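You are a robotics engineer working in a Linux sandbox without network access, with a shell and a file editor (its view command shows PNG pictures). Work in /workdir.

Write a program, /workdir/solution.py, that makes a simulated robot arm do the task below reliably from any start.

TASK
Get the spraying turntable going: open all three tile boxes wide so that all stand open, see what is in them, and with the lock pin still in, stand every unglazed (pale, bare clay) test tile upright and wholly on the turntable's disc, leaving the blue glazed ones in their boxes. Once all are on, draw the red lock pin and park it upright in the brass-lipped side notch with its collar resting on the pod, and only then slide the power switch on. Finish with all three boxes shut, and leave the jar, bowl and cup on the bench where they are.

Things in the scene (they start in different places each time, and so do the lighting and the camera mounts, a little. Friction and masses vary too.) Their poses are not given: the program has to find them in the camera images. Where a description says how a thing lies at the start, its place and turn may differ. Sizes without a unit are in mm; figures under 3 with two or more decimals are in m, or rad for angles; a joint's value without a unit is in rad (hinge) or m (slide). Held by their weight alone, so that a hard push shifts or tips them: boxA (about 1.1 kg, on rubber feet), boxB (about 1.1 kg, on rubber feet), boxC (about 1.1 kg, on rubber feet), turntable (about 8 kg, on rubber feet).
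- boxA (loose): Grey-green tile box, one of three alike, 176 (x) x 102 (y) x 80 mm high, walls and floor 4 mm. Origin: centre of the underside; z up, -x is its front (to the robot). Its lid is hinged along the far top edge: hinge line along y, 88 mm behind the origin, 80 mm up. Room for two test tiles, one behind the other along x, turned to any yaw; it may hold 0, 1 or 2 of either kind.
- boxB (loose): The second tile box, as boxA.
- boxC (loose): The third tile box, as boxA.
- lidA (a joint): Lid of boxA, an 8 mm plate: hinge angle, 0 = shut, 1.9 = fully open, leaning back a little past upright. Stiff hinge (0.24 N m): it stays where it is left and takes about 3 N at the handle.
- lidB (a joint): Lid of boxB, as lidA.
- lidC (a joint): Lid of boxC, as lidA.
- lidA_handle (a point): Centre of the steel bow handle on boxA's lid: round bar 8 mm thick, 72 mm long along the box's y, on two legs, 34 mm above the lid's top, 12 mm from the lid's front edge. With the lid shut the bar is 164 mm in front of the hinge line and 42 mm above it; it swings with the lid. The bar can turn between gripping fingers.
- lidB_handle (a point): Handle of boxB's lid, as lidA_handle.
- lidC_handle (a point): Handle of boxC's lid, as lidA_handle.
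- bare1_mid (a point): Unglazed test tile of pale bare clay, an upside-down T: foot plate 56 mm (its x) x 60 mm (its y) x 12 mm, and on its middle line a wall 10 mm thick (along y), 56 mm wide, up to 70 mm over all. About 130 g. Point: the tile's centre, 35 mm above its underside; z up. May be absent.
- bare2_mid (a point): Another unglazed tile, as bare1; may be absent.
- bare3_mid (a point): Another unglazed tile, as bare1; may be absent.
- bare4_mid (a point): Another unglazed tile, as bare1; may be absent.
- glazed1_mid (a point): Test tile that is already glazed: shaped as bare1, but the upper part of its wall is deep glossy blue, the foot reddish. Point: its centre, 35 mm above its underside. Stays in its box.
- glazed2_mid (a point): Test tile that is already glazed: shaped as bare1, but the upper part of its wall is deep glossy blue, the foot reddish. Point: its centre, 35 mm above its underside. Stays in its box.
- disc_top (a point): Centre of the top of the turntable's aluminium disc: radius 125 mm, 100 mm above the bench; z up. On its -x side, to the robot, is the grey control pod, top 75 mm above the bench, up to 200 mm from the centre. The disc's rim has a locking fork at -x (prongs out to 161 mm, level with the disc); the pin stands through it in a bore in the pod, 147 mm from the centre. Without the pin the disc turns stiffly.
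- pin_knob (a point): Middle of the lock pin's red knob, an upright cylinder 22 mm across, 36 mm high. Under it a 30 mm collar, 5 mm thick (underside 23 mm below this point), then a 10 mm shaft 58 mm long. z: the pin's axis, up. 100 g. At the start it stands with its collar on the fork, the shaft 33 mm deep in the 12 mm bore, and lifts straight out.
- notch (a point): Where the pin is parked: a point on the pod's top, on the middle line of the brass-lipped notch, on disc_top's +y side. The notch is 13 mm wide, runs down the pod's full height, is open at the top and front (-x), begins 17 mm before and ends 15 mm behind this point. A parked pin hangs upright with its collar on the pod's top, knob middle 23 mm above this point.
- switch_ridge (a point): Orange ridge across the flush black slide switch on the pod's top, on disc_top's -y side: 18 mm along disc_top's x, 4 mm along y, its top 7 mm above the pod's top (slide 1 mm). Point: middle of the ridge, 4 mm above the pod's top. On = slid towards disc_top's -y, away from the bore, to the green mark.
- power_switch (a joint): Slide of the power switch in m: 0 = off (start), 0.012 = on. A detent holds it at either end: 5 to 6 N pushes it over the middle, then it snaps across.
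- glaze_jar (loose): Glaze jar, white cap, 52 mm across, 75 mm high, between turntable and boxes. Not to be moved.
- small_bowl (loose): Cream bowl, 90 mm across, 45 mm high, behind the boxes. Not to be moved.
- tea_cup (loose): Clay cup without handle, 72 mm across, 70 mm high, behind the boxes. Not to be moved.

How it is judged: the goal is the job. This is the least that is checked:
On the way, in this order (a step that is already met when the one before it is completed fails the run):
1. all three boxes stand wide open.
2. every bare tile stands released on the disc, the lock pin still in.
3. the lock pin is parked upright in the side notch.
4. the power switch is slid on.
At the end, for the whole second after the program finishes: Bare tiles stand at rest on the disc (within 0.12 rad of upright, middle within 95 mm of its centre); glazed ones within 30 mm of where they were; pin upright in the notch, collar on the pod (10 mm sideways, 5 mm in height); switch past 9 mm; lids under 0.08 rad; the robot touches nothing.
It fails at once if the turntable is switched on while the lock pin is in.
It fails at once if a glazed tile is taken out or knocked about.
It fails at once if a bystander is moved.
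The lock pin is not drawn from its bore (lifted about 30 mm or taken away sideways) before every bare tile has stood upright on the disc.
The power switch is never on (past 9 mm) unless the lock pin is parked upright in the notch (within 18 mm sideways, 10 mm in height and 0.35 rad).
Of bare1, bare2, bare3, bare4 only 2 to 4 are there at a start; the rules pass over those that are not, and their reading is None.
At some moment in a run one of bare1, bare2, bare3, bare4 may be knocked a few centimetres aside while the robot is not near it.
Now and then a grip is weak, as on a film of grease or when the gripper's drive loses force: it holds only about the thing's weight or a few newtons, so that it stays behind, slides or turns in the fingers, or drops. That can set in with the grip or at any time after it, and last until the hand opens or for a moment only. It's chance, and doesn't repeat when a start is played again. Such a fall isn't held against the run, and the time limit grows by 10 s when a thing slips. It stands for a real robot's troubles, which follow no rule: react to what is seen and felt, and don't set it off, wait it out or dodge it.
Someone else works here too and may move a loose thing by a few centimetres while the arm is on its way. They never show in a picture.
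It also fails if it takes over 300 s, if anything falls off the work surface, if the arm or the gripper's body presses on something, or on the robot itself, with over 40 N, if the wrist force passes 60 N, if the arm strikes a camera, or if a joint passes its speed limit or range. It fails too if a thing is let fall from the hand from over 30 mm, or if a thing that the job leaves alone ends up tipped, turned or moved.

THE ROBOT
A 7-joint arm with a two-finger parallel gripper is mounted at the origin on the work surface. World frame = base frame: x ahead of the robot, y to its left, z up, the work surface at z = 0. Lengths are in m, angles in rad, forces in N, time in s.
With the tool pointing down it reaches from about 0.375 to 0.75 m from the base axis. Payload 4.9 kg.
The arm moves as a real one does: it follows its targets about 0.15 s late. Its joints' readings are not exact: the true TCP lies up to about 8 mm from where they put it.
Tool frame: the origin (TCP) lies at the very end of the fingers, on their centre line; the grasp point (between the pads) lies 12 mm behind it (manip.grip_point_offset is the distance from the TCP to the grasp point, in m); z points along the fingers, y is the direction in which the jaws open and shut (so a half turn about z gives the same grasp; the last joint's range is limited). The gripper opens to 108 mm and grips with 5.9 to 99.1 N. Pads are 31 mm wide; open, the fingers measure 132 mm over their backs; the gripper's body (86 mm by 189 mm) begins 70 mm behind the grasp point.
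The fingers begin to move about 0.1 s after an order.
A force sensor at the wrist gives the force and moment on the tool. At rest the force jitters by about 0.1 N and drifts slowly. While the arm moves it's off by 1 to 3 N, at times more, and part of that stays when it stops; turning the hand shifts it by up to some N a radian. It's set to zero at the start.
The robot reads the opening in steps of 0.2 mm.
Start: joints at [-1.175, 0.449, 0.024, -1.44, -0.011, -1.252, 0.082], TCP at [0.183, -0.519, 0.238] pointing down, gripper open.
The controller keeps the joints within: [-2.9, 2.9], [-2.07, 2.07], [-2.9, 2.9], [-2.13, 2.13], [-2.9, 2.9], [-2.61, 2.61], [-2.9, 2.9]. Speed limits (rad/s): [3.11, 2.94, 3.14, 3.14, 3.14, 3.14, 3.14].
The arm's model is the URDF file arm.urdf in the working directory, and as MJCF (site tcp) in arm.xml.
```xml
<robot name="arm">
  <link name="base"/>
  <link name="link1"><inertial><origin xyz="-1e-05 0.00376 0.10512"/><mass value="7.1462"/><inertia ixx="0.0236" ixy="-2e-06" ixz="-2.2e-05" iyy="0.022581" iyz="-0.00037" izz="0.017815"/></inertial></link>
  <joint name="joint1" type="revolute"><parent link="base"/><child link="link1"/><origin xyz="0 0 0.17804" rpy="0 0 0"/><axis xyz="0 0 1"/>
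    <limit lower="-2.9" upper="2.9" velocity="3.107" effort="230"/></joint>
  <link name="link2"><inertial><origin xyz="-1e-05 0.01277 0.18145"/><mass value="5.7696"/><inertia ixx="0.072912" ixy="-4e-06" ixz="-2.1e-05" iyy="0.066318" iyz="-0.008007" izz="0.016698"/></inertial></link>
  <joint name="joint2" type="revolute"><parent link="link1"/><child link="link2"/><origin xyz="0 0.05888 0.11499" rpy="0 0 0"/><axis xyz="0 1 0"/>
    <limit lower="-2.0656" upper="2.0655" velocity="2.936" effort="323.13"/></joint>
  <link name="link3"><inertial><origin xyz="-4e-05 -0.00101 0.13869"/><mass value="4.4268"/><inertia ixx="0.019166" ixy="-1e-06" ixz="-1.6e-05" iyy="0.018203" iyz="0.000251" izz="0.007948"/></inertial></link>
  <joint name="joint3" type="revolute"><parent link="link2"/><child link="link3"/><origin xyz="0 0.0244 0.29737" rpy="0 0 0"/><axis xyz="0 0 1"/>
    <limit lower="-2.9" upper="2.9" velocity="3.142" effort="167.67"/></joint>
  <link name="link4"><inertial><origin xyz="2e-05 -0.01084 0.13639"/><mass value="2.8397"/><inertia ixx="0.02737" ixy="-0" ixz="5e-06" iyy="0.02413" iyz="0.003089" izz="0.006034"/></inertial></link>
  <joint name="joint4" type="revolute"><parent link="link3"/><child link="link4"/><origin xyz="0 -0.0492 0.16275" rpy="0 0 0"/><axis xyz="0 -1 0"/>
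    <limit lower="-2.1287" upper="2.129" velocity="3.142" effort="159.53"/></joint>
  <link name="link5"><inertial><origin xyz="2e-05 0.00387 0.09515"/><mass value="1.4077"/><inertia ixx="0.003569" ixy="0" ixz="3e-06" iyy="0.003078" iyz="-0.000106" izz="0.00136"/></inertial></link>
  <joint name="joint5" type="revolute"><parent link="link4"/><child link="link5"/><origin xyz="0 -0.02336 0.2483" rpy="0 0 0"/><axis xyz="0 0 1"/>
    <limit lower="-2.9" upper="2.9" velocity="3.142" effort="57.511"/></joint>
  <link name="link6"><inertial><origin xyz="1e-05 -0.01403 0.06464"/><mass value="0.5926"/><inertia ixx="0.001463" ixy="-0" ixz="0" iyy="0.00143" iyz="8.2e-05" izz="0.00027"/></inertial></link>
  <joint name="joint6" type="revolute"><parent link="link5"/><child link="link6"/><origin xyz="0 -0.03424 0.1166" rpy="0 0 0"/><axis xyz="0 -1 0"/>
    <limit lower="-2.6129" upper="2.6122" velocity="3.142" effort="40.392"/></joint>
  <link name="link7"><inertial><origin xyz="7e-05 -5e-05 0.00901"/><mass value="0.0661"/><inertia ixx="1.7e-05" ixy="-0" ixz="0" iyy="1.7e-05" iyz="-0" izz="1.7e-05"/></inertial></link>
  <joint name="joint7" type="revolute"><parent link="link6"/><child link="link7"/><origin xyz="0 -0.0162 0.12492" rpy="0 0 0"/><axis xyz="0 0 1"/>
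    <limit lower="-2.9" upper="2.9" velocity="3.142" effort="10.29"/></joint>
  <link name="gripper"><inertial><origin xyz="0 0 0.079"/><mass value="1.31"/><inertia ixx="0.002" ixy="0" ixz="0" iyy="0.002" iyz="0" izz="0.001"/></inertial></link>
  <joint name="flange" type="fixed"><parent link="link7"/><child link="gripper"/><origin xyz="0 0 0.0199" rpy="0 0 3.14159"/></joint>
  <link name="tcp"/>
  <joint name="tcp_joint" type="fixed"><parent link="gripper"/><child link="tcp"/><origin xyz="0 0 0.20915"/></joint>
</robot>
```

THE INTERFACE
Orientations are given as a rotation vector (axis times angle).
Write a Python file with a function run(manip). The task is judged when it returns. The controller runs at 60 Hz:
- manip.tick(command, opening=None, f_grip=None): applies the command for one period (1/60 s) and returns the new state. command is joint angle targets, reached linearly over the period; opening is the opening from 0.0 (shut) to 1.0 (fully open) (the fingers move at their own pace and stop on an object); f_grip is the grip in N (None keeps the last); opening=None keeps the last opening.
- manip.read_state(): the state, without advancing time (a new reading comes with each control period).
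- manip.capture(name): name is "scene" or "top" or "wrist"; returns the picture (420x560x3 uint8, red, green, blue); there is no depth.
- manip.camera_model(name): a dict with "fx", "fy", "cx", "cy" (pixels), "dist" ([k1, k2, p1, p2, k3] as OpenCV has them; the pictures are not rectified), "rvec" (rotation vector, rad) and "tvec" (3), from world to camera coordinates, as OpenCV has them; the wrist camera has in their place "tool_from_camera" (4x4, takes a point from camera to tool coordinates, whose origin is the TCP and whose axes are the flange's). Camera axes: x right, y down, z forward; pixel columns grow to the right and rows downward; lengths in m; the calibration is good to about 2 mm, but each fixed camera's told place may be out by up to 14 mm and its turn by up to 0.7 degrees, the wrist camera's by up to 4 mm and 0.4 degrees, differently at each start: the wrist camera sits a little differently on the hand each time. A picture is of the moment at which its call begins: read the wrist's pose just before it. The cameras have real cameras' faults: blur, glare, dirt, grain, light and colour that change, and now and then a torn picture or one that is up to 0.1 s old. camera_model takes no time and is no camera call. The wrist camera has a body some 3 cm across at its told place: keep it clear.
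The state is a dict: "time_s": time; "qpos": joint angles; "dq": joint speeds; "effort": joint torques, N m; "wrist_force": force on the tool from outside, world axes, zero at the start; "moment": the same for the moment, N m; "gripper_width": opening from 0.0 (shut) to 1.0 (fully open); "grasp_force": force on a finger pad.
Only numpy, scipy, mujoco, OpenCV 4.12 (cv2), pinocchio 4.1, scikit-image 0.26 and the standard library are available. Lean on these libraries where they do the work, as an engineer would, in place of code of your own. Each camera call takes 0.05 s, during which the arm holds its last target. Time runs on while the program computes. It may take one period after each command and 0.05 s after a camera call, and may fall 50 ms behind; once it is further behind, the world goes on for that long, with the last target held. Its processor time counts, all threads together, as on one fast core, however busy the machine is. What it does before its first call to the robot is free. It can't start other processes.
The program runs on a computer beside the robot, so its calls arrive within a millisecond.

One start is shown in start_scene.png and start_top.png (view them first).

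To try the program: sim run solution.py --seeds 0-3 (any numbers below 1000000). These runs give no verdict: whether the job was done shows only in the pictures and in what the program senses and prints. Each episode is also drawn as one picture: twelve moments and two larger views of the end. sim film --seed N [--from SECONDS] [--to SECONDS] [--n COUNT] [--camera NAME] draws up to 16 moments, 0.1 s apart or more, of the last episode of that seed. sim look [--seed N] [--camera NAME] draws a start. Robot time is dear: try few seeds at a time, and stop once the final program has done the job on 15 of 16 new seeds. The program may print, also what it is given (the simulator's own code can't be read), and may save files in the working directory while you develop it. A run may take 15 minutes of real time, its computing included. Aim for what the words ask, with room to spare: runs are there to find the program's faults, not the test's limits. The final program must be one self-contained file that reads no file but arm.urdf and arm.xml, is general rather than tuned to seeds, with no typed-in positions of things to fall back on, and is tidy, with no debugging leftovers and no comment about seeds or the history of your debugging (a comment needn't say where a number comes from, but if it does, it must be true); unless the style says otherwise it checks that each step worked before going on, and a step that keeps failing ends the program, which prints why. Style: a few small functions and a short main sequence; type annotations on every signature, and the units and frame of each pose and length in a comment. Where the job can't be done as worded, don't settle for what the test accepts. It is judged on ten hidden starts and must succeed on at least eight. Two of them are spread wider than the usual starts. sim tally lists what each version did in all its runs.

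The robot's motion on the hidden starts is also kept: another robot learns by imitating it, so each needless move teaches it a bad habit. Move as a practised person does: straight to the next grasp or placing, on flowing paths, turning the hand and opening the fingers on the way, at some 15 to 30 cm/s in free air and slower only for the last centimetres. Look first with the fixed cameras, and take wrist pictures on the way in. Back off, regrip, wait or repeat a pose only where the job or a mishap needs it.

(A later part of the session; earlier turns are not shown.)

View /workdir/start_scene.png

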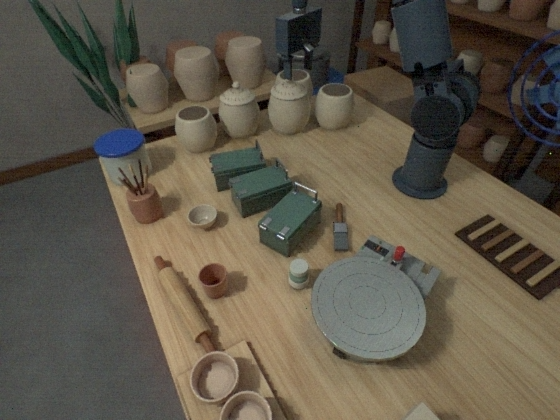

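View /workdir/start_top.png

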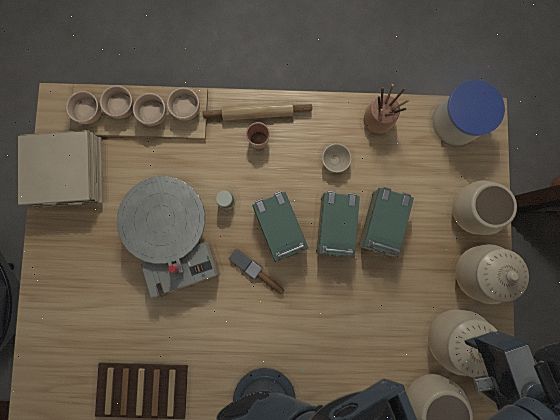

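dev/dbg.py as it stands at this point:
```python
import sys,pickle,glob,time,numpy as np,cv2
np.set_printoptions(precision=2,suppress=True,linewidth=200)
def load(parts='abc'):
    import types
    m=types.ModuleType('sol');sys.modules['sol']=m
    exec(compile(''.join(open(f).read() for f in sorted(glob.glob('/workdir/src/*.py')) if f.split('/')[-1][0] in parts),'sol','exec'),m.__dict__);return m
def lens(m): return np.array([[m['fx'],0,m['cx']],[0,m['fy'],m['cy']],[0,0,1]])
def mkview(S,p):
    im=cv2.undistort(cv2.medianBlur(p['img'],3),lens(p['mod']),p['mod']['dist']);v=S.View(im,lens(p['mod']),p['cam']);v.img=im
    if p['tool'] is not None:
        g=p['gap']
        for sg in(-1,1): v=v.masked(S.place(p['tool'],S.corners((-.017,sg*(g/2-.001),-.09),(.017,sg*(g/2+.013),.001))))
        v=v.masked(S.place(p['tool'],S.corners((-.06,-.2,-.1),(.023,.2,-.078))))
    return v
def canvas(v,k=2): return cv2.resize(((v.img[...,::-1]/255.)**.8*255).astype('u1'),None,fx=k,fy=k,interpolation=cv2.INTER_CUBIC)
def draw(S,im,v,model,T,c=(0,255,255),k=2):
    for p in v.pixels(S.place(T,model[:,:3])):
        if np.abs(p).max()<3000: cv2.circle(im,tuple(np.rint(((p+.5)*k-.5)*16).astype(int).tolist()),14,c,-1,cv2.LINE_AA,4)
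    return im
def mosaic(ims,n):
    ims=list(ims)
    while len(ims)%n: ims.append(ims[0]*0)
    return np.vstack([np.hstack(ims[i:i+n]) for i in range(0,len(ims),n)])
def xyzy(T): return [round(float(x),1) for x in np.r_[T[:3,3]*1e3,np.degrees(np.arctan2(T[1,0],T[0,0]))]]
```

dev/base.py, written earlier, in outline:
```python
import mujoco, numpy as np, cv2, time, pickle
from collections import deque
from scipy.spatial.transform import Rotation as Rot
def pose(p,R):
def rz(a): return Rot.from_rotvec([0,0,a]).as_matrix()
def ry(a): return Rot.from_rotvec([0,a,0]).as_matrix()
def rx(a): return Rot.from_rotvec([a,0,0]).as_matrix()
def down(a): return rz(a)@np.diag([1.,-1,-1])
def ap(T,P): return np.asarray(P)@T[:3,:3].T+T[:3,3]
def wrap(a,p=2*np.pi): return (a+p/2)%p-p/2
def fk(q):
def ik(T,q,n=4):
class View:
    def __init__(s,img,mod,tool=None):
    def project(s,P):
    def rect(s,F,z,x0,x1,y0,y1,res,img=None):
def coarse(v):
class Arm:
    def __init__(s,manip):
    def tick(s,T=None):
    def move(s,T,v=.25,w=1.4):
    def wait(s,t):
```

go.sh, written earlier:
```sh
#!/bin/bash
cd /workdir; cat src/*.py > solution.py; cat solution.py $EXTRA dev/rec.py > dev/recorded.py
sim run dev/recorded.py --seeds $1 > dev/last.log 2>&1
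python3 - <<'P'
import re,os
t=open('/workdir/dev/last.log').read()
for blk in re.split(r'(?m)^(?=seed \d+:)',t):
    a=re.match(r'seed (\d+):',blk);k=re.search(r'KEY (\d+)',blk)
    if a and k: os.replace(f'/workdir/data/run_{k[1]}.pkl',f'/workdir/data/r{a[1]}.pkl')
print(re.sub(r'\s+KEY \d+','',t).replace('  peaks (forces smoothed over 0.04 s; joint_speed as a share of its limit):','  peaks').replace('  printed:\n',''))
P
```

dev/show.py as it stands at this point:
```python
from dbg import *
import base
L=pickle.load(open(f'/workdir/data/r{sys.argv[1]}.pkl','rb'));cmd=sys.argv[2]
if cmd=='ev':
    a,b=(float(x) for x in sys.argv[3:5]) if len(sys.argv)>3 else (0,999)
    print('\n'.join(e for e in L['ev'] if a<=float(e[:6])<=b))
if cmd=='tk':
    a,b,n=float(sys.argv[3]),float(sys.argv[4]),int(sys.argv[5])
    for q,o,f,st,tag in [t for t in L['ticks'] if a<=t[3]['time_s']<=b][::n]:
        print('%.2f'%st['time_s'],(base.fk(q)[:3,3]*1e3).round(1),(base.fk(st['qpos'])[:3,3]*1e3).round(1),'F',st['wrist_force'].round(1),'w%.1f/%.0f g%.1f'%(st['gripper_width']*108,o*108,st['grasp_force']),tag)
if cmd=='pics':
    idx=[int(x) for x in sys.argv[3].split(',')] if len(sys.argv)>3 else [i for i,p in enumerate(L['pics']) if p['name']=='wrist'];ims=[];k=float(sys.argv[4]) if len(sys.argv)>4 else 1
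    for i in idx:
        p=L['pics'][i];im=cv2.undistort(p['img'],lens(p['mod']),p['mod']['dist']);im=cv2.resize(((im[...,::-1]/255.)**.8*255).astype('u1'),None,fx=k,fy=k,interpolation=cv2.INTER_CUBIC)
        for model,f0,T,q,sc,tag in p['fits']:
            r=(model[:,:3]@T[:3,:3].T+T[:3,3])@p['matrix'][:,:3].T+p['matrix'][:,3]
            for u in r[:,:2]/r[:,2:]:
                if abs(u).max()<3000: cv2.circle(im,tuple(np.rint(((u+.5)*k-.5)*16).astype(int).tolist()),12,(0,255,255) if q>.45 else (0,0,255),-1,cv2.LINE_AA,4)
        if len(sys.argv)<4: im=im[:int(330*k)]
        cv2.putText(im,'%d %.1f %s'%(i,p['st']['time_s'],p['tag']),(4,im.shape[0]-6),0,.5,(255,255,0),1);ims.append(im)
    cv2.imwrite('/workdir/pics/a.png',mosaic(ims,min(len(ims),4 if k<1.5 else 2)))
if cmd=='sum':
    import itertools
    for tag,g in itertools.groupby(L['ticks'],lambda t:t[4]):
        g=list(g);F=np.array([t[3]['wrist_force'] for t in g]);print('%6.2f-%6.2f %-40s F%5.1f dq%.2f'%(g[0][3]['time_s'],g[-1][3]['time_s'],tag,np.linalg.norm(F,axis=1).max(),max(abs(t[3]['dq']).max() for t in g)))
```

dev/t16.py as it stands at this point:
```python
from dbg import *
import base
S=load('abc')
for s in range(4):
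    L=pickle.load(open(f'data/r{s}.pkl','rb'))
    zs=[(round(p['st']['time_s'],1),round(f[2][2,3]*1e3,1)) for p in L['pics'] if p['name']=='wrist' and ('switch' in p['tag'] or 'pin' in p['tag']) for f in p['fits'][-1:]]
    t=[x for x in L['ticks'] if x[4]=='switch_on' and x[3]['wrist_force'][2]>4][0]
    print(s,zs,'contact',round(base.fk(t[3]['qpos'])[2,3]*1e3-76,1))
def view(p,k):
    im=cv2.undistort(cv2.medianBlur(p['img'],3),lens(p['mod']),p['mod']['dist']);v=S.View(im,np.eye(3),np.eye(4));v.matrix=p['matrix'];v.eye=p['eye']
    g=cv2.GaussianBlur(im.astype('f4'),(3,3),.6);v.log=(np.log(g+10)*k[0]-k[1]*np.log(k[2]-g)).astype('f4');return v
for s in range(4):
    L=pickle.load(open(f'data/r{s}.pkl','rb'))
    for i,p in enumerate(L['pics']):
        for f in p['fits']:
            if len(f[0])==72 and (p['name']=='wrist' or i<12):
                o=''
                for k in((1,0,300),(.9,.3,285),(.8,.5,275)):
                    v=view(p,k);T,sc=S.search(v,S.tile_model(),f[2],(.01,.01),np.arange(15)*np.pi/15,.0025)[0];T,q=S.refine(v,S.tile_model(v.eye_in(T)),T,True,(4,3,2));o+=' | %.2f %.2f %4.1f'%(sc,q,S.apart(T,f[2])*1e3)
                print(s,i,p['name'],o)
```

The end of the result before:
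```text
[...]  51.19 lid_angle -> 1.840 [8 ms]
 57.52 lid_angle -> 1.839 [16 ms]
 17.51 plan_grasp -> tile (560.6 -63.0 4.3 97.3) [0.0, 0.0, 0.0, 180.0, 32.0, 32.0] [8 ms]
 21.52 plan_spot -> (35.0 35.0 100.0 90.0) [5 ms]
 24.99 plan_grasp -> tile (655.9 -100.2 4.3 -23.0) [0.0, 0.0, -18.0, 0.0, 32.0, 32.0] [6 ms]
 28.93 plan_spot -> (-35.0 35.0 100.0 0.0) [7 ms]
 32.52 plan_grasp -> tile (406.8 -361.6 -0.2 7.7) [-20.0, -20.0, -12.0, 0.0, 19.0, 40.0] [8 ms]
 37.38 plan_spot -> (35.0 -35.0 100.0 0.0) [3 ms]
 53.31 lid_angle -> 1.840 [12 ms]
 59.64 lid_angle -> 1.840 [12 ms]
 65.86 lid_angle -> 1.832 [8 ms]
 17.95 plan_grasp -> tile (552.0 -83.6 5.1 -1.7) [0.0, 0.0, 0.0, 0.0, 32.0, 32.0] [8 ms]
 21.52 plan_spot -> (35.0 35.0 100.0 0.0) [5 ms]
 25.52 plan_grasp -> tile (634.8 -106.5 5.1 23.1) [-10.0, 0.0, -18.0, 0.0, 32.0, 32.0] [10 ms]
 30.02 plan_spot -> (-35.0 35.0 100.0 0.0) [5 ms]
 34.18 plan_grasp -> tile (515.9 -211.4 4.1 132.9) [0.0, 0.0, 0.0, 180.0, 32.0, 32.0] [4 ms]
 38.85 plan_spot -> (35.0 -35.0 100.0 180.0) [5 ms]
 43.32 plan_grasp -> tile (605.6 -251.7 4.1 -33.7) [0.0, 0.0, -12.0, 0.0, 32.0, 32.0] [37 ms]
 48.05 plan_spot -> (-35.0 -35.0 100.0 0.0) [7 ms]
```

```bash
cd /workdir; cat >> dev/show.py <<'E'
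if cmd=='speed':
    t=np.array([x[3]['time_s'] for x in L['ticks']]);P=np.array([base.fk(x[3]['qpos'])[:3,3] for x in L['ticks']]);v=np.linalg.norm(np.gradient(P,t,axis=0),axis=1)
    w=np.array([x[3]['gripper_width'] for x in L['ticks']])*.108;F=np.linalg.norm([x[3]['wrist_force'] for x in L['ticks']],axis=1);q7=np.array([np.abs(x[3]['dq']).max() for x in L['ticks']])
    rows=[]
    for t0 in np.arange(0,t[-1],20):
        im=np.full((300,2000,3),255,'u1')
        for y in(0,.1,.2,.3): cv2.line(im,(0,int(290-y*800)),(2000,int(290-y*800)),(220,220,220))
        for k in range(20): cv2.putText(im,'%d'%(t0+k),(k*100,12),0,.4,(0,0,0))
        for p in L['pics']: x=int((p['st']['time_s']-t0)*100);cv2.line(im,(x,20),(x,40),(0,0,255) if p['name']=='wrist' else (255,0,0),2)
        for y,c in((v*800,(0,0,0)),(P[:,2]*800,(0,160,0)),(w*2000,(255,120,0)),(F*5,(0,0,255))): cv2.polylines(im,[np.c_[(t-t0)*100,290-y].astype('i4')],False,c,1,cv2.LINE_AA)
        rows.append(im)
    cv2.imwrite('/workdir/pics/a.png',np.vstack(rows));print('still (<1 cm/s): %.1f s of %.1f; path %.2f m'%((np.diff(t)*(v[1:]<.01)).sum(),t[-1],np.linalg.norm(np.diff(P,axis=0),axis=1).sum()))
E
python3 dev/show.py 10 speed; python3 - <<'E'
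import sys;sys.path.insert(0,'dev')
from dbg import *
import base,itertools
for s in (3,6,9,10):
    L=pickle.load(open(f'data/r{s}.pkl','rb'));G=[(k,list(g)) for k,g in itertools.groupby(L['ticks'],lambda t:t[4])]
    a=[base.fk(g[26][3]['qpos'])[:3,3] for k,g in G if k=='open_box'];b=[base.fk(g[0][3]['qpos'])[:3,3] for k,g in G if k=='shut_box/swing_lid'][::-1]
    print([((y-x)*1e3).round(1).tolist() for x,y in zip(a,b)])
E
```

View /workdir/pics/a.png

```text
still (<1 cm/s): 6.1 s of 70.8; path 9.49 m
[[-1.3, -2.4, -0.8], [-0.0, -1.7, 3.3], [0.3, -0.5, 4.1]]
[[-0.1, -2.2, -1.7], [1.9, 0.2, -1.8], [-0.3, -0.3, -1.7]]
[[-1.3, -1.4, -1.5], [-0.7, -1.8, -1.8], [0.0, -2.5, -1.3]]
[[-5.2, -7.1, -2.3], [-1.7, -1.7, -1.4], [-0.9, -2.6, -2.1]]
```

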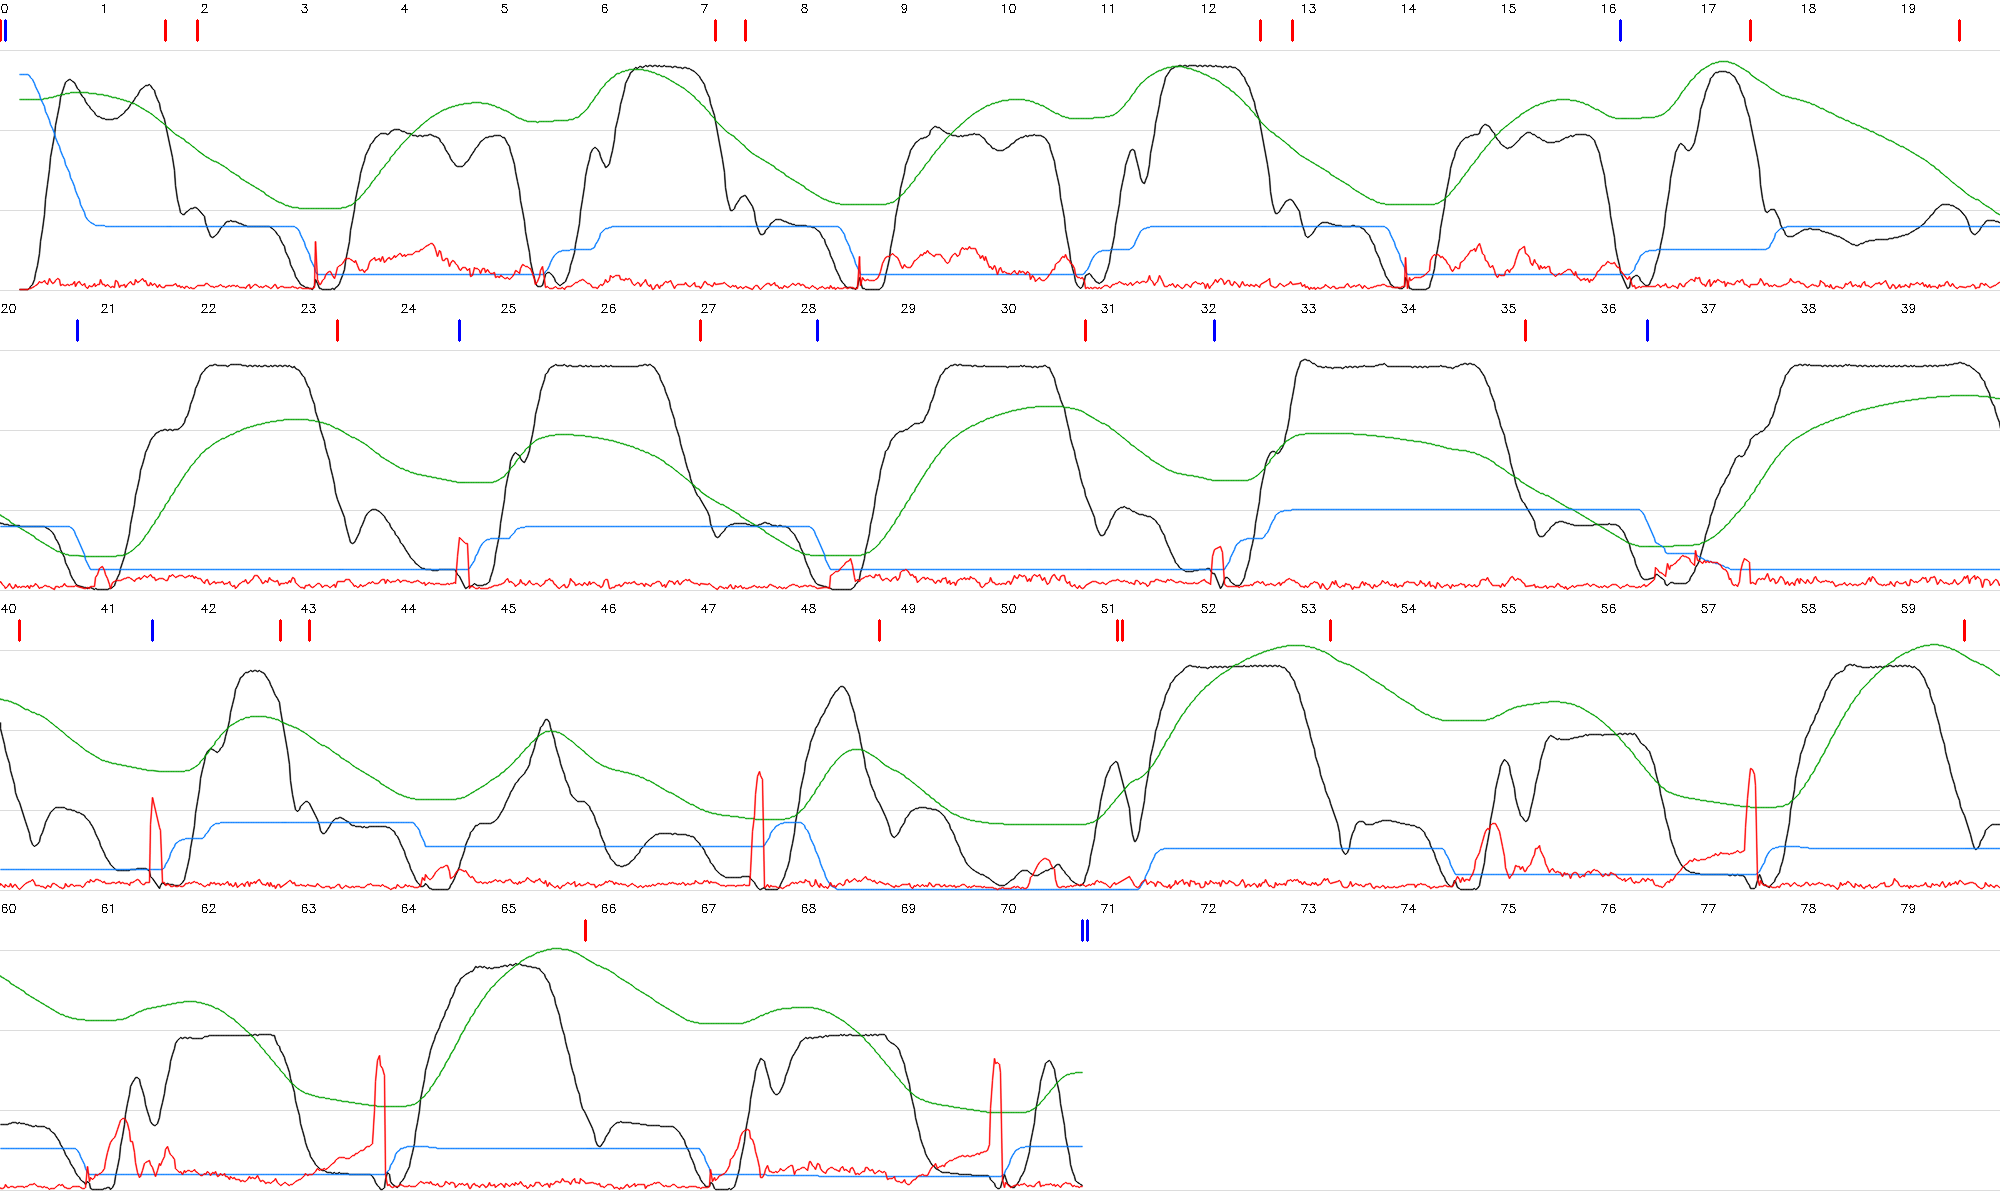

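```bash
cd /workdir && wc -l src/*.py && cat src/a_head.py src/b_vision.py src/c_things.py
```

```bash
cd /workdir && cat src/d_space.py src/e_robot.py
```

```bash
cd /workdir && cat src/f_scene.py
```

```bash
cd /workdir && cat src/g_task.py
```

```bash
cd /workdir && cat dev/go.sh dev/rec.py dev/ed.py dev/show.py dev/dbg.py; sim tally | tail -30
```

```text
   98 src/a_head.py
  152 src/b_vision.py
   83 src/c_things.py
   61 src/d_space.py
  233 src/e_robot.py
  179 src/f_scene.py
  361 src/g_task.py
 1167 total
"""Open the tile boxes, load the bare tiles on the turntable, park its lock pin, switch on, shut the boxes.

Lengths are in m, angles in rad, forces in N, times in s. A pose is a 4x4 matrix that takes points from a
thing's own frame to the world (the arm's base frame, as its joint readings give it) unless a comment says
otherwise. The frames of box, turntable and tool are those of the task; a tile's origin is under its foot.
"""
from __future__ import annotations

import copy
import itertools
from collections import deque
from dataclasses import dataclass, field
from functools import partial
from typing import Any, Callable, Iterable, Sequence

import cv2
import mujoco
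import numpy as np
from numpy.lib.stride_tricks import sliding_window_view
from scipy.interpolate import BPoly
from scipy.spatial.transform import Rotation

Array = np.ndarray
Vector = Sequence[float] | Array

PERIOD = 1 / 60  # s
STROKE = 0.108  # m between the pads when fully open
TRIES = 4  # of any one step


class Mishap(Exception):
    """One try at a step went wrong; the message says how."""


class StepFailed(Exception):
    """A step keeps failing, which ends the program."""


# ---------------------------------------------------------------- geometry

def pose(position: Vector = (0, 0, 0), spin: Vector = (0, 0, 0)) -> Array:
    """Pose from a position (m) and a rotation vector (rad), both in the parent frame."""
    result = np.eye(4)
    result[:3, :3] = cv2.Rodrigues(np.array(spin, float))[0]
    result[:3, 3] = position
    return result


def pointing_down(position: Vector, yaw: float) -> Array:
    """Tool pose at `position` (m, parent frame) with the fingers down and the camera towards `yaw`."""
    return pose(position, (0, 0, yaw)) @ np.diag([1.0, -1.0, -1.0, 1.0])


def place(frame: Array, points: Vector) -> Array:
    """Points (m) taken from the frame whose pose is `frame` to its parent."""
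    return np.asarray(points) @ frame[:3, :3].T + frame[:3, 3]


def inverse(frame: Array) -> Array:
    return np.linalg.inv(frame)


def nudged(frame: Array, shift: Vector, turn: float = 0.0) -> Array:
    """The pose moved by `shift` (m, parent frame) and turned about the vertical through its origin."""
    result = pose(spin=(0, 0, turn)) @ frame
    result[:3, 3] = frame[:3, 3] + shift
    return result


def backed(tool: Array, distance: float) -> Array:
    """The tool pose drawn back by `distance` m along the fingers."""
    return tool @ pose((0, 0, -distance))


def yaw_of(frame: Array) -> float:
    return float(np.arctan2(frame[1, 0], frame[0, 0]))


def wrap(angle: float | Array, period: float = 2 * np.pi) -> float | Array:
    return (angle + period / 2) % period - period / 2


def apart(a: Array, b: Array) -> float:
    """Distance (m) between the origins of two poses."""
    return float(np.linalg.norm(a[:3, 3] - b[:3, 3]))


def corners(low: Vector, high: Vector) -> Array:
    """The eight corners (m) of a block that lies along its frame's axes."""
    return np.array(list(itertools.product(*zip(low, high))), float)


def circle(centre: Vector, radius: float, count: int) -> Array:
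    """Points (m, frame of `centre`) on a level circle, anticlockwise."""
    angles = np.arange(count) * 2 * np.pi / count
    return np.asarray(centre) + radius * np.c_[np.cos(angles), np.sin(angles), np.zeros(count)]


# ---------------------------------------------------------------- fitting edge models to pictures
# A model has one row per edge point: place (m) and direction in the thing's frame, then the contrast: weights
# on log(red, green, blue) that give about 1 more on the edge's left, seen from the camera, than on its right.

GREEN = np.array([-6.0, 6.0, 0.0])
WARM = np.array([7.0, -2.0, -5.0])
LIGHT = np.array([1.5, 1.5, 1.5])
GREY = np.array([-5.0, -1.0, 6.0])
CREST = np.array([0.0, 0.0, 4.0])  # a tile's top, pale or glazed, has more blue than its foot
LEVELS = np.arange(256, dtype=np.float32)
TONES = 0.85 * np.log(LEVELS + 10) - 0.4 * np.log(280 - LEVELS)  # a logarithm that also spreads glare


class View:
    """A picture without lens distortion, as log colours that are NaN where the hand is in the way."""

    def __init__(self, picture: Array, lens: Array, camera: Array) -> None:
        """`lens` is the 3x3 camera matrix (pixels) and `camera` the camera's pose in the world."""
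        self.log = cv2.GaussianBlur(cv2.LUT(picture, TONES), (3, 3), 0.6)
        self.matrix = lens @ inverse(camera)[:3]
        self.eye = camera[:3, 3]

    def pixels(self, points: Array) -> Array:
        """Pixel coordinates of points (m, world)."""
        rays = points @ self.matrix[:, :3].T + self.matrix[:, 3]
        return rays[..., :2] / rays[..., 2:]

    def colours(self, pixels: Array) -> Array:
        """Log colours at a two-dimensional array of pixel coordinates."""
        return cv2.remap(self.log, pixels.astype(np.float32), None, cv2.INTER_LINEAR, borderValue=(np.nan,) * 3)

    def hull(self, points: Array) -> Array:
        return cv2.convexHull(np.rint(self.pixels(points)).astype(np.int32))

    def hide(self, points: Array) -> None:
        """Blank out the convex body with the corners `points` (m, world)."""
        cv2.fillConvexPoly(self.log, self.hull(points), (np.nan,) * 3)

    def through(self, points: Array) -> View:
        """A copy with only what is seen through the opening with the corners `points` (m, world)."""
        result = copy.copy(self)
        mask = cv2.fillConvexPoly(np.zeros(self.log.shape[:2], np.uint8), self.hull(points), 1)
        result.log = cv2.copyTo(self.log, mask, np.full_like(self.log, np.nan))
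        return result

    def colours_at(self, points: Array) -> Array:
        """Log colours of a list of points (m, world); NaN for those out of sight."""
        return self.colours(self.pixels(points)[None])[0]

    def share_seen(self, points: Array) -> float:
        return float(np.isfinite(self.colours_at(points)[:, 0]).mean())

    def eye_in(self, frame: Array) -> Array:
        """The camera's place (m) in the frame whose world pose is given."""
        return place(inverse(frame), self.eye)


def edges(path: Vector, contrast: Array, step: float = 0.006, closed: bool = False) -> Array:
    """Model of the line through the points `path` (m), with a row about every `step` m."""
    path = np.array(path, float)
    rows = []
    for start, end in zip(path, np.roll(path, -1, axis=0) if closed else path[1:]):
        length = np.linalg.norm(end - start)
        count = max(1, round(length / step))
        points = start + np.outer((np.arange(count) + 0.5) / count, end - start)
        rows.append(np.c_[points, np.tile(np.r_[(end - start) / length, contrast], (count, 1))])
    return np.vstack(rows)


def patch(low: Vector, high: Vector, z: float, contrast: Array, step: float = 0.006) -> Array:
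    """Model of a level rectangle between the (x, y) corners `low` and `high` at height `z` (m)."""
    path = [(low[0], low[1], z), (high[0], low[1], z), (high[0], high[1], z), (low[0], high[1], z)]
    return edges(path, contrast, step, closed=True)


def outline(points: Array, eye: Array, contrast: Array, step: float = 0.006) -> Array:
    """Model of the convex body with corners `points` as seen from `eye` above it (m, the same frame)."""
    flat = (points - eye)[:, :2] / (eye[2] - points[:, 2:])
    model = edges(points[cv2.convexHull(flat.astype(np.float32), returnPoints=False)[:, 0]], contrast, step, True)
    return model[np.abs(model[:, 5]) < 0.99]


def search(view: View, model: Array, guess: Array, span: Vector, turns: Vector, cell: float,
           count: int = 1, spacing: float = 0.0) -> list[tuple[Array, float]]:
    """The `count` best poses, `spacing` m or more apart, with scores from 0 to 1. Tried are the `turns` about z
    on a grid of `cell` m within +-`span` (m, along x and y) of the pose `guess`."""
    eye, reach = view.eye_in(guess), np.rint(np.array(span) / cell).astype(int)
    layers, layer = np.unique(np.c_[model[:, 2].round(2), model[:, 6:]], axis=0, return_inverse=True)
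    sides = []
    for turn in turns:
        ends = place(pose(spin=(0, 0, turn)), np.stack([model[:, :3], model[:, :3] + 1e-3 * model[:, 3:6]]))
        here, ahead = eye[:2] + (ends[..., :2] - eye[:2]) * (layers[layer, :1] - eye[2]) / (ends[..., 2:] - eye[2])
        left = (ahead - here)[:, ::-1] * (-1, 1)
        left *= 1.2 * cell / np.linalg.norm(left, axis=1, keepdims=True)
        sides.append([here + left, here - left])
    low = np.min(sides, axis=(0, 1, 2))
    cells = np.rint((np.array(sides) - low) / cell).astype(int)
    rows, columns = cells.max(axis=(0, 1, 2)) + 2 * reach + 1
    x, y = low - reach * cell
    planes = {z: cv2.warpPerspective(
        view.log, view.matrix @ guess @ [[0, cell, x], [cell, 0, y], [0, 0, z], [0, 0, 1]], (int(columns), int(rows)),
        flags=cv2.INTER_LINEAR | cv2.WARP_INVERSE_MAP, borderValue=(np.nan,) * 3) for z in set(layers[:, 0])}
    maps = np.array([cv2.transform(planes[z], np.array([contrast])) for z, *contrast in layers])
    windows = sliding_window_view(maps, tuple(2 * reach + 1), axis=(1, 2))
    scores = np.array([np.fmax(np.minimum(windows[layer, *left.T] - windows[layer, *right.T], 1), 0).mean(axis=0)
                       for left, right in cells])
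    away = sum(np.meshgrid(*(np.linspace(-1, 1, 2 * n + 1) ** 2 for n in reach), indexing="ij"))
    best, found = scores.max(axis=0) * (1 - 0.05 * away), []  # of equal fits, the nearer to the guess wins
    for _ in range(count):
        _, score, _, (column, row) = cv2.minMaxLoc(best)
        shift = ((row, column) - reach) * cell
        found.append((guess @ pose((*shift, 0), (0, 0, turns[scores[:, row, column].argmax()])), score))
        cv2.circle(best, (column, row), round(spacing / cell), 0, cv2.FILLED)
    return found


def edge_profiles(view: View, model: Array, frame: Array, reach: int) -> tuple[Array, Array, Array]:
    """Pixels and normals of a model at the pose `frame`, and each point's contrast at half-pixel steps along
    its normal within +-`reach` pixels."""
    pixels = view.pixels(place(frame, model[:, :3]))
    normals = (view.pixels(place(frame, model[:, :3] + 1e-4 * model[:, 3:6])) - pixels)[:, ::-1] * (-1, 1)
    normals /= np.linalg.norm(normals, axis=1, keepdims=True)
    across = np.arange(-reach - 1.5, reach + 1.6, 0.5)[:, None]
    values = np.einsum("nsc,nc->ns", view.colours(pixels[:, None] + across * normals[:, None]), model[:, 6:])
    return pixels, normals, values[:, :-6] - values[:, 6:]


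def refine(view: View, model: Array, frame: Array, height_known: bool = False,
           reaches: Iterable[int] = (5, 3, 3, 2)) -> tuple[Array, float]:
    """The pose `frame` adjusted in place and yaw until the model lies on the picture's edges, and the share
    of the visible edge points that then agree."""
    damping = np.diag([1e4, 1e4, 1e12 if height_known else 1e4, 1e2])
    for reach in reaches:
        pixels, normals, steps = edge_profiles(view, model, frame, reach)
        seen = np.isfinite(steps).all(axis=1)
        steps = np.nan_to_num(steps) * seen[:, None]
        peak = np.clip(steps.argmax(axis=1), 1, 4 * reach - 1)
        before, top, after = (steps[np.arange(len(peak)), peak + i] for i in (-1, 0, 1))
        between = np.clip((after - before) / np.maximum(2 * (2 * top - before - after), 1e-6), -1, 1)
        offsets = (peak + between) / 2 - reach
        moved = [view.pixels(place(nudged(frame, d[:3], d[3]), model[:, :3])) for d in 1e-4 * np.eye(4)]
        jacobian = ((moved - pixels) * normals).sum(axis=2).T / 1e-4
        change = np.zeros(4)
        for _ in range(4):
            weights = np.clip(1.5 * top, 0, 1) / (1 + ((offsets - jacobian @ change) / (0.35 * reach)) ** 2)
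            weighted = jacobian.T * weights
            change = np.linalg.solve(weighted @ jacobian + damping, weighted @ offsets)
        frame = nudged(frame, change[:3], change[3])
    agree = (np.abs(offsets - jacobian @ change) < 1.3) & (top > 0.25)
    return frame, float(agree.sum() / max(seen.sum(), len(model) / 2))


# ---------------------------------------------------------------- what the things look like

HINGE = np.array([0.088, 0.0, 0.080])  # m, box frame
BAR = np.array([-0.164, 0.0, 0.042])  # m, lid frame (origin on the hinge, axes those of the box when shut)
LID = (-0.176, -0.051, 0.0), (0.0, 0.051, 0.008)  # m, lid frame: opposite corners of the plate
FLOOR = 0.004  # m, box frame
FOOT = (-0.028, -0.030, 0.0), (0.028, 0.030, 0.012)  # m, tile frame
WALL = (-0.028, -0.005, 0.012), (0.028, 0.005, 0.070)  # m, tile frame
DISC_TOP, POD_TOP = 0.100, 0.075  # m above the bench
BORE = np.array([-0.147, 0.0, DISC_TOP])  # m, turntable frame: underside of the pin's collar when it locks
NOTCH = np.array([-0.183, 0.0655, POD_TOP])  # m, turntable frame: the same when it is parked
RIDGE = np.array([-0.166, -0.0575, POD_TOP + 0.007])  # m, turntable frame: top of the switch's ridge when off
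THROW = 0.012  # m, of the switch along -y
KNOB_TOP = 0.041  # m above the collar's underside


def lid_frame(angle: float) -> Array:
    """Pose of the lid in the box frame."""
    return pose(HINGE, (0, angle, 0))


def finger_model(gap: float) -> Array:
    """The fingertips, `gap` m apart, as measured in wrist pictures (m, tool frame turned about x to have z up)."""
    lines = [([(0.0155, 0.0117, 0.04), (0.0155, 0.0102, 0.002)], 0.004),
             ([(0.0155, 0.0095, 0.0), (0.0155, 0.0045, 0.0)], 0.001),
             ([(0.0125, 0.0, 0.001), (-0.0125, 0.0, 0.001)], 0.0025)]
    return np.vstack([edges(((np.array(line) + (0, gap / 2, 0)) * (1, -side, 1))[::side], -LIGHT, step)
                      for line, step in lines for side in (-1, 1)])


def lid_model(angle: float, eye: Array) -> Array:
    """A lid and its handle (box frame) seen from `eye` (m, box frame)."""
    lid = lid_frame(angle)
    plate = place(lid, corners(*LID))
    if angle < 0.03:
        plate = np.vstack([plate, plate - (0, 0, 0.013)])
    parts = [outline(plate, eye, GREEN, 0.008)]
    bar = place(lid, BAR)
    side = np.cross((0, 1, 0), eye - bar)
    side *= 0.004 / np.linalg.norm(side)
    contrast = -GREEN if angle < 0.7 else 0.5 * (GREEN - LIGHT)
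    parts += [edges([bar + s * (side - (0, 0.028, 0)), bar + s * (side + (0, 0.028, 0))], contrast) for s in (-1, 1)]
    if angle < 1.0:
        for low, high in (0.021, 0.0395), (-0.0395, -0.021):
            strap = [(-0.002, high, 0.009), (-0.0295, high, 0.009), (-0.0295, low, 0.009), (-0.002, low, 0.009)]
            parts.append(edges(place(lid, strap), -GREEN))
    return np.vstack(parts)


def box_model(angle: float, eye: Array) -> Array:
    """A box (its own frame) with its lid at `angle`, seen from `eye` (m, box frame)."""
    lid = lid_model(angle, eye)
    if angle < 1.3:
        return lid
    rim = outline(corners((-0.088, -0.051, 0.067), (0.088, 0.051, 0.080)), eye, GREEN, 0.008)
    opening = patch((-0.084, -0.047), (0.084, 0.047), 0.080, -GREEN, 0.012)
    return np.vstack([lid[lid[:, 2] > 0.1], rim[rim[:, 0] < 0.087], opening])


def tile_model(eye: Array | None = None) -> Array:
    """An upright tile (its own frame), seen from `eye` (m, tile frame) or else from roughly above."""
    crest = patch(WALL[0][:2], WALL[1][:2], WALL[1][2], CREST, 0.005)
    if eye is None:
        return np.vstack([crest, patch(FOOT[0][:2], FOOT[1][:2], 0.007, WARM, 0.007)])
    return np.vstack([crest, outline(corners(*FOOT), eye, WARM, 0.005)])


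def knob_model() -> Array:
    """The top of the upright pin's knob (frame under its collar)."""
    return edges(circle((0, 0, KNOB_TOP), 0.011, 14), -0.5 * GREEN, closed=True)


def turntable_model(step: float = 0.008) -> Array:
    """Disc, pod, switch track and notch (turntable frame), as measured in wrist pictures."""
    rim = edges(circle((0, 0, DISC_TOP), 0.1258, round(0.45 / step)), GREY, 1.0, closed=True)
    pod = [(-0.102, 0.096, POD_TOP), (-0.2, 0.096, POD_TOP), (-0.2, -0.096, POD_TOP), (-0.102, -0.096, POD_TOP)]
    track = [(-0.153, -0.092, POD_TOP), (-0.153, -0.0325, POD_TOP), (-0.179, -0.0325, POD_TOP),
             (-0.179, -0.092, POD_TOP)]
    lips = [(-0.199, -0.0085), (-0.168, -0.0085), (-0.168, 0.0085), (-0.199, 0.0085)]
    return np.vstack([rim[rim[:, 0] > -0.085], edges(pod, GREY, step), edges(track, -LIGHT, step / 2),
                      edges([(x, NOTCH[1] + y, POD_TOP) for x, y in lips], -GREY, step / 2)])
```

```text
# ---------------------------------------------------------------- room to move

Block = tuple[Array, Vector, Vector]  # a frame's pose, and two opposite corners (m) of a block in that frame


def hand_blocks(gap: float, margin: float) -> list[Block]:
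    """Body, camera and fingers (tool frame) with the pads `gap` m apart, grown by `margin` m (fingers: half)."""
    parts = [((-0.043, -0.0945, -0.21), (0.043, 0.0945, -0.0815), margin),
             ((0.060, -0.026, -0.206), (0.094, 0.008, -0.172), 2 * margin),
             ((-0.0155, gap / 2, -0.0815), (0.0155, gap / 2 + 0.012, 0.0), margin / 2),
             ((-0.0155, -gap / 2 - 0.012, -0.0815), (0.0155, -gap / 2, 0.0), margin / 2)]
    return [(np.eye(4), np.subtract(low, grow), np.add(high, grow)) for low, high, grow in parts]


def tile_blocks(frame: Array, margin: float = 0.0) -> list[Block]:
    """The tile whose pose is `frame`, grown by `margin` m."""
    return [(frame, np.subtract(low, margin), np.add(high, margin)) for low, high in (FOOT, WALL)]


def box_blocks(frame: Array, angle: float) -> list[Block]:
    """Walls, lid and handle of the box whose pose is `frame`, with the lid at `angle`."""
    walls = [((-0.088, y, 0), (0.088, y + 0.004, 0.08)) for y in (-0.051, 0.047)]
    walls += [((x, -0.051, 0), (x + 0.004, 0.051, 0.08)) for x in (-0.088, 0.084)]
    lid = frame @ lid_frame(angle)
    return [(frame, *wall) for wall in walls] + [(lid, *LID), (lid, (-0.168, -0.04, 0.008), (-0.16, 0.04, 0.046))]


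def centres_axes_sizes(blocks: list[Block]) -> tuple[Array, Array, Array]:
    """Centres (m), axes (as columns) and half sizes (m) of blocks, in the parent frame of their poses."""
    frames, low, high = (np.array(part, float) for part in zip(*blocks))
    axes = frames[:, :3, :3]
    return frames[:, :3, 3] + np.einsum("nij,nj->ni", axes, (low + high) / 2), axes, (high - low) / 2


def clear(tools: Array, carried: list[Block], fixed: list[Block]) -> Array:
    """For each tool pose, whether the blocks `carried` (tool frame) miss all `fixed` ones (world), by the
    separating-axis test."""
    own_centres, own_axes, own_sizes = centres_axes_sizes(carried)
    centres, axes, sizes = centres_axes_sizes(fixed)
    gaps = centres - (np.einsum("tij,cj->tci", tools[:, :3, :3], own_centres) + tools[:, None, :3, 3])[:, :, None]
    radii = np.linalg.norm(own_sizes, axis=1)[:, None] + np.linalg.norm(sizes, axis=1)
    tool, own, other = np.nonzero(np.linalg.norm(gaps, axis=3) < radii)
    turn = (tools[tool, :3, :3] @ own_axes[own]).transpose(0, 2, 1) @ axes[other]
    gap = (gaps[tool, own, other, None] @ tools[tool, :3, :3] @ own_axes[own])[:, 0]
    a, b, spread, (j, k) = own_sizes[own], sizes[other], np.abs(turn) + 1e-6, ([1, 2, 0], [2, 0, 1])
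    parted = (np.abs(gap) > a + np.einsum("nij,nj->ni", spread, b)).any(axis=1)
    parted |= (np.abs(np.einsum("ni,nij->nj", gap, turn)) > b + np.einsum("ni,nij->nj", a, spread)).any(axis=1)
    parted |= (np.abs(gap[:, k, None] * turn[:, j] - gap[:, j, None] * turn[:, k])
               > a[:, j, None] * spread[:, k] + a[:, k, None] * spread[:, j]
               + b[:, None, j] * spread[:, :, k] + b[:, None, k] * spread[:, :, j]).any(axis=(1, 2))
    return np.bincount(tool[~parted], minlength=len(tools)) == 0


def reachable(tools: Array) -> Array:
    """Whether tool poses leave the elbow and the last joint well within their ranges."""
    wrist = tools[..., :3, 3] - 0.354 * tools[..., :3, 2]
    stretch = np.linalg.norm(wrist - (0, 0, 0.293), axis=-1)  # m from the shoulder
    turn = wrap(np.arctan2(tools[..., 1, 0], tools[..., 0, 0]) - np.arctan2(wrist[..., 1], wrist[..., 0]))
    return (stretch > 0.415) & (stretch < 0.80) & (np.abs(turn) < 2.5)


# ---------------------------------------------------------------- the robot

FAST, NEAR, CREEP = 0.28, 0.10, 0.025  # m/s: in free air, for the last centimetres, and into contact
TURN_RATE = 1.6  # rad/s of the hand
JOINT_STEP = 2.2 * PERIOD  # rad, the most a joint's target changes in one period
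BUMP = 30.0  # N at the wrist that count as a collision


def to_aim(tool: Array) -> Array:
    """A tool pose as six numbers that can be blended: place (m, world), yaw, and lean about world x and y."""
    axis = tool[:3, 2]
    lean = np.array([axis[1], -axis[0], 0.0]) / np.sinc(np.arccos(np.clip(-axis[2], -1, 1)) / np.pi)
    bearing = np.arctan2(tool[1, 3], tool[0, 3])
    return np.r_[tool[:3, 3], bearing + wrap(yaw_of(pose(spin=-lean) @ tool) - bearing), lean[:2]]


def from_aim(aim: Array) -> Array:
    tool = pose(spin=(aim[4], aim[5], 0)) @ pointing_down((0, 0, 0), aim[3])
    return nudged(tool, aim[:3])


class Arm:
    """Kinematics of the arm."""

    def __init__(self) -> None:
        self.model = mujoco.MjModel.from_xml_path("arm.xml")
        self.data = mujoco.MjData(self.model)
        self.limits = self.model.jnt_range[:, 1] - 0.02

    def tool(self, joints: Array) -> Array:
        self.data.qpos[:] = joints
        mujoco.mj_kinematics(self.model, self.data)
        result = np.eye(4)
        result[:3, :3], result[:3, 3] = self.data.site_xmat[0].reshape(3, 3), self.data.site_xpos[0]
        return result

    def solve(self, goal: Array, joints: Array, steps: int = 2) -> Array:
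        """Joint angles near `joints` for the tool pose `goal`, with the elbow drawn towards upright."""
        jacobian, ease = np.zeros((6, 7)), np.array([1, 1, 0.15, 1, 0.5, 1, 1])
        for _ in range(steps):
            tool = self.tool(joints)
            mujoco.mj_comPos(self.model, self.data)
            mujoco.mj_jacSite(self.model, self.data, jacobian[:3], jacobian[3:], 0)
            error = np.r_[goal[:3, 3] - tool[:3, 3], cv2.Rodrigues(goal[:3, :3] @ tool[:3, :3].T)[0][:, 0]]
            pull = -0.01 * joints[2] * np.eye(7)[2]
            weighted = jacobian * ease
            change = weighted.T @ np.linalg.solve(weighted @ jacobian.T + 1e-5 * np.eye(6), error - jacobian @ pull)
            joints = np.clip(joints + pull + change, -self.limits, self.limits)
        return joints

    def can_follow(self, tools: Iterable[Array], joints: Array) -> bool:
        """Whether the arm, starting at `joints`, reaches each of the tool poses within its joints' ranges."""
        for tool in tools:
            start, end = to_aim(self.tool(joints)), to_aim(tool)
            for aim in np.linspace(start, end, 2 + int(np.linalg.norm(end - start) / 0.3))[1:]:
                joints = self.solve(from_aim(aim), joints, 3)
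            if (np.abs(joints) > self.limits - 0.01).any() or apart(self.tool(joints), tool) > 0.002:
                return False
        return True


class Robot:
    """Moves an aim for the tool; the arm follows its running mean, so that successive moves blend."""

    def __init__(self, manip: Any) -> None:
        self.arm = Arm()
        self.manip = manip
        self.state = manip.read_state()
        self.joints = np.array(self.state["qpos"])
        self.gap, self.squeeze = STROKE, 10.0  # m between the pads and N of grip, as ordered
        self.held = 0.0  # m, thickness of what should be between the pads
        self.wary = True
        self.soft = np.zeros((3, 3))  # projects on the world directions in which the tool yields to force
        self.rest_force = self.recent_force = np.zeros(3)  # N, world
        self.halt()
        self.cameras = {name: manip.camera_model(name) for name in ("top", "wrist")}
        self.lenses = {name: np.array([[c["fx"], 0, c["cx"]], [0, c["fy"], c["cy"]], [0, 0, 1]])
                       for name, c in self.cameras.items()}
        self.maps = {name: cv2.initUndistortRectifyMap(lens, np.array(self.cameras[name]["dist"]), None, lens,
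                                                       (560, 420), cv2.CV_16SC2) for name, lens in self.lenses.items()}
        self.mount = np.array(self.cameras["wrist"]["tool_from_camera"])  # the wrist camera in the tool frame

    def tool(self) -> Array:
        return self.arm.tool(self.state["qpos"])

    def opening(self) -> float:
        """Measured gap (m) between the pads."""
        return self.state["gripper_width"] * STROKE

    def force(self) -> Array:
        """Force (N, world) on the tool beyond that noted when the last grip began."""
        return self.state["wrist_force"] - self.rest_force

    def touching(self, direction: Vector, force: float) -> bool:
        """Whether the tool is newly pushed along the world `direction` with over `force` N."""
        return bool((self.state["wrist_force"] - self.recent_force) @ direction > force)

    def halt(self) -> None:
        """Drop all motion under way and aim at where the tool is."""
        self.aim = to_aim(self.tool())
        self.trail = deque([self.aim] * 14, 14), deque([self.aim] * 8, 8)
        self.give = np.zeros(6)  # what yielding has added to the aim

    def tick(self) -> None:
        """One control period. A collision or a lost grip raises Mishap."""
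        self.trail[0].append(self.aim)
        self.trail[1].append(np.mean(self.trail[0], axis=0))
        self.give[:3] += 0.001 * PERIOD * self.soft @ self.force()
        step = self.arm.solve(from_aim(np.mean(self.trail[1], axis=0) + self.give), self.joints) - self.joints
        self.joints = self.joints + step / max(1.0, np.abs(step).max() / JOINT_STEP)
        self.state = self.manip.tick(self.joints, self.gap / STROKE, self.squeeze)
        self.recent_force = self.recent_force + 0.04 * (self.state["wrist_force"] - self.recent_force)
        if self.wary and np.linalg.norm(self.state["wrist_force"]) > BUMP:
            self.halt()
            raise Mishap("the hand ran into something")
        if self.opening() < self.held / 2:
            self.held = 0.0
            raise Mishap("it slipped out of the fingers")

    def wait(self, seconds: float) -> None:
        for _ in range(round(seconds / PERIOD)):
            self.tick()

    def follow(self, aims: Array, speeds: Array | float, until: Callable[[], bool] | None = None,
               linger: float = 0.45) -> bool:
        """Lead the aim along `aims` at `speeds` (m/s). Halts and returns True as soon as `until` holds."""
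        legs = np.diff(aims, axis=0)
        durations = np.maximum(np.linalg.norm(legs[:, :3], axis=1) / speeds,
                               np.linalg.norm(legs[:, 3:], axis=1) / TURN_RATE)
        times = np.r_[0, np.cumsum(durations)]
        clock = np.arange(PERIOD, times[-1] + PERIOD + (linger if until else 0), PERIOD)
        for self.aim in np.transpose([np.interp(clock, times, column) for column in aims.T]):
            self.tick()
            if until and until():
                self.halt()
                return True
        return False

    def move(self, goal: Array, speed: float, until: Callable[[], bool] | None = None, linger: float = 0.45) -> bool:
        """Go straight to the tool pose `goal`; the rest as in `follow`."""
        return self.follow(np.array([self.aim, to_aim(goal)]), speed, until, linger)

    def rise(self, height: float, speed: float = 0.2) -> None:
        """Go straight up by `height` m."""
        self.move(nudged(from_aim(self.aim), (0, 0, height)), speed)

    def travel(self, goal: Array, obstacles: list[Block], load: Sequence[Block] = (), back: Array | None = None) -> None:
        """Swing to the tool pose `goal` on the lowest arch that clears the obstacles, arriving along the
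        fingers and slowing down. `load` is what the hand carries (tool frame)."""
        back = -goal[:3, 2] if back is None else back
        start, end = self.aim, to_aim(goal)
        climb, span = end[2] - start[2], np.linalg.norm(end[:2] - start[:2])
        inward = -np.r_[start[:2] + end[:2], 0] / np.linalg.norm(start[:2] + end[:2])
        carried = hand_blocks(self.opening() if self.held else self.gap, 0.012) + list(load)
        for arch, pull in (0.02, 0), (0.05, 0), (0.05, 0.06), (0.09, 0), (0.09, 0.1), (0.14, 0.05), (0.2, 0.1):
            controls = [start[:3], start[:3] + (0, 0, 0.8 * max(climb, 0) + min(arch, span)) + pull * inward,
                        end[:3] + back * (0.6 * max(-climb, 0) + min(arch + 0.02, span)) + pull * inward, end[:3]]
            points = BPoly(np.array(controls)[:, None], [0, 1])(np.linspace(0, 1, 31))
            along = np.r_[0, np.cumsum(np.linalg.norm(np.diff(points, axis=0), axis=1))] + 1e-9
            turned = np.clip(1.1 * along / along[-1], 0, 1)
            aims = np.c_[points, start[3:] + np.outer(np.sin(turned * np.pi / 2) ** 2 + turned, end[3:] - start[3:]) / 2]
            if clear(np.array([from_aim(aim) for aim in aims[3:-2:2]]), carried, obstacles).all():
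                break
        self.follow(aims, np.minimum(FAST, NEAR + 3 * (along[-1] - along[1:])))

    def grip(self, thickness: float, squeeze: float, meanwhile: Callable[[], Any] | None = None) -> None:
        """Close with `squeeze` N, as the arm comes to rest, on a thing `thickness` m thick."""
        self.wait(0.25)
        self.gap, self.squeeze = 0.0, squeeze
        self.wait(0.13)
        self.rest_force = self.recent_force
        self.wait(0.05)
        if meanwhile:
            meanwhile()
        widths = deque(maxlen=4)
        while len(widths) < 4 or widths[0] - widths[-1] > 0.0003:
            self.tick()
            widths.append(self.opening())
        if not -0.003 < self.opening() - thickness < 0.012:
            raise Mishap(f"the fingers stopped {self.opening() * 1000:.0f} mm apart")
        self.held = thickness

    def stiffen(self) -> Array:
        """Stop yielding, and return how far (m, world) the tool has yielded."""
        give, self.give, self.soft = self.give, np.zeros(6), np.zeros((3, 3))
        self.aim = self.aim + give
        self.trail = tuple(deque([aim + give for aim in trail], trail.maxlen) for trail in self.trail)
        return give[:3]

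    def release(self, gap: float, meanwhile: Callable[[], Any] | None = None) -> None:
        """Open the fingers to `gap` m."""
        self.stiffen()
        self.held, self.gap = 0.0, gap
        began = self.state["time_s"]
        self.tick()
        if meanwhile:
            meanwhile()
        while self.state["time_s"] < began + 0.15:
            self.tick()

    def picture(self, name: str) -> Array:
        return cv2.remap(cv2.medianBlur(self.manip.capture(name), 3), *self.maps[name], cv2.INTER_LINEAR)

    def look(self) -> View:
        """The wrist camera's view, with the hand blanked out."""
        self.state = self.manip.read_state()
        tool = self.tool()
        view = View(self.picture("wrist"), self.lenses["wrist"], tool @ self.mount)
        for _, low, high in hand_blocks(self.opening(), 0.002)[2:] + [(None, (-0.06, -0.2, -0.1), (0.023, 0.2, -0.078))]:
            view.hide(place(tool, corners(low, high)))
        return view

    def look_from_top(self) -> View:
        """The top camera's view, with the forearm and hand blanked out."""
        told = self.cameras["top"]
        view = View(self.picture("top"), self.lenses["top"], inverse(pose(told["tvec"], told["rvec"])))
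        view.hide(place(self.tool(), corners((-0.035, -0.095, -0.21), (0.035, 0.095, -0.07))))
        elbow, wrist, flange = self.arm.data.xpos[[4, 6, 7]]
        for ends in (elbow, wrist), (wrist, flange):
            view.hide(np.vstack([circle(end, 0.055, 8) for end in ends]))
        return view

    def find_own_fingers(self) -> None:
        """Correct the wrist camera's mount by where it sees the fingertips."""
        tool, model = pointing_down((0, 0, 0), 0), finger_model(self.opening())
        view = View(self.picture("wrist"), self.lenses["wrist"], tool @ self.mount)
        seen, _ = search(view, model[np.abs(model[:, 5]) < 0.5], pose(), (0.007, 0.007), [0], 0.0006)[0]
        seen, agree = refine(view, model, seen)
        if agree < 0.7 or apart(seen, pose()) > 0.008:
            raise Mishap("the wrist camera does not show the fingertips")
        self.mount = inverse(seen @ tool) @ tool @ self.mount
```

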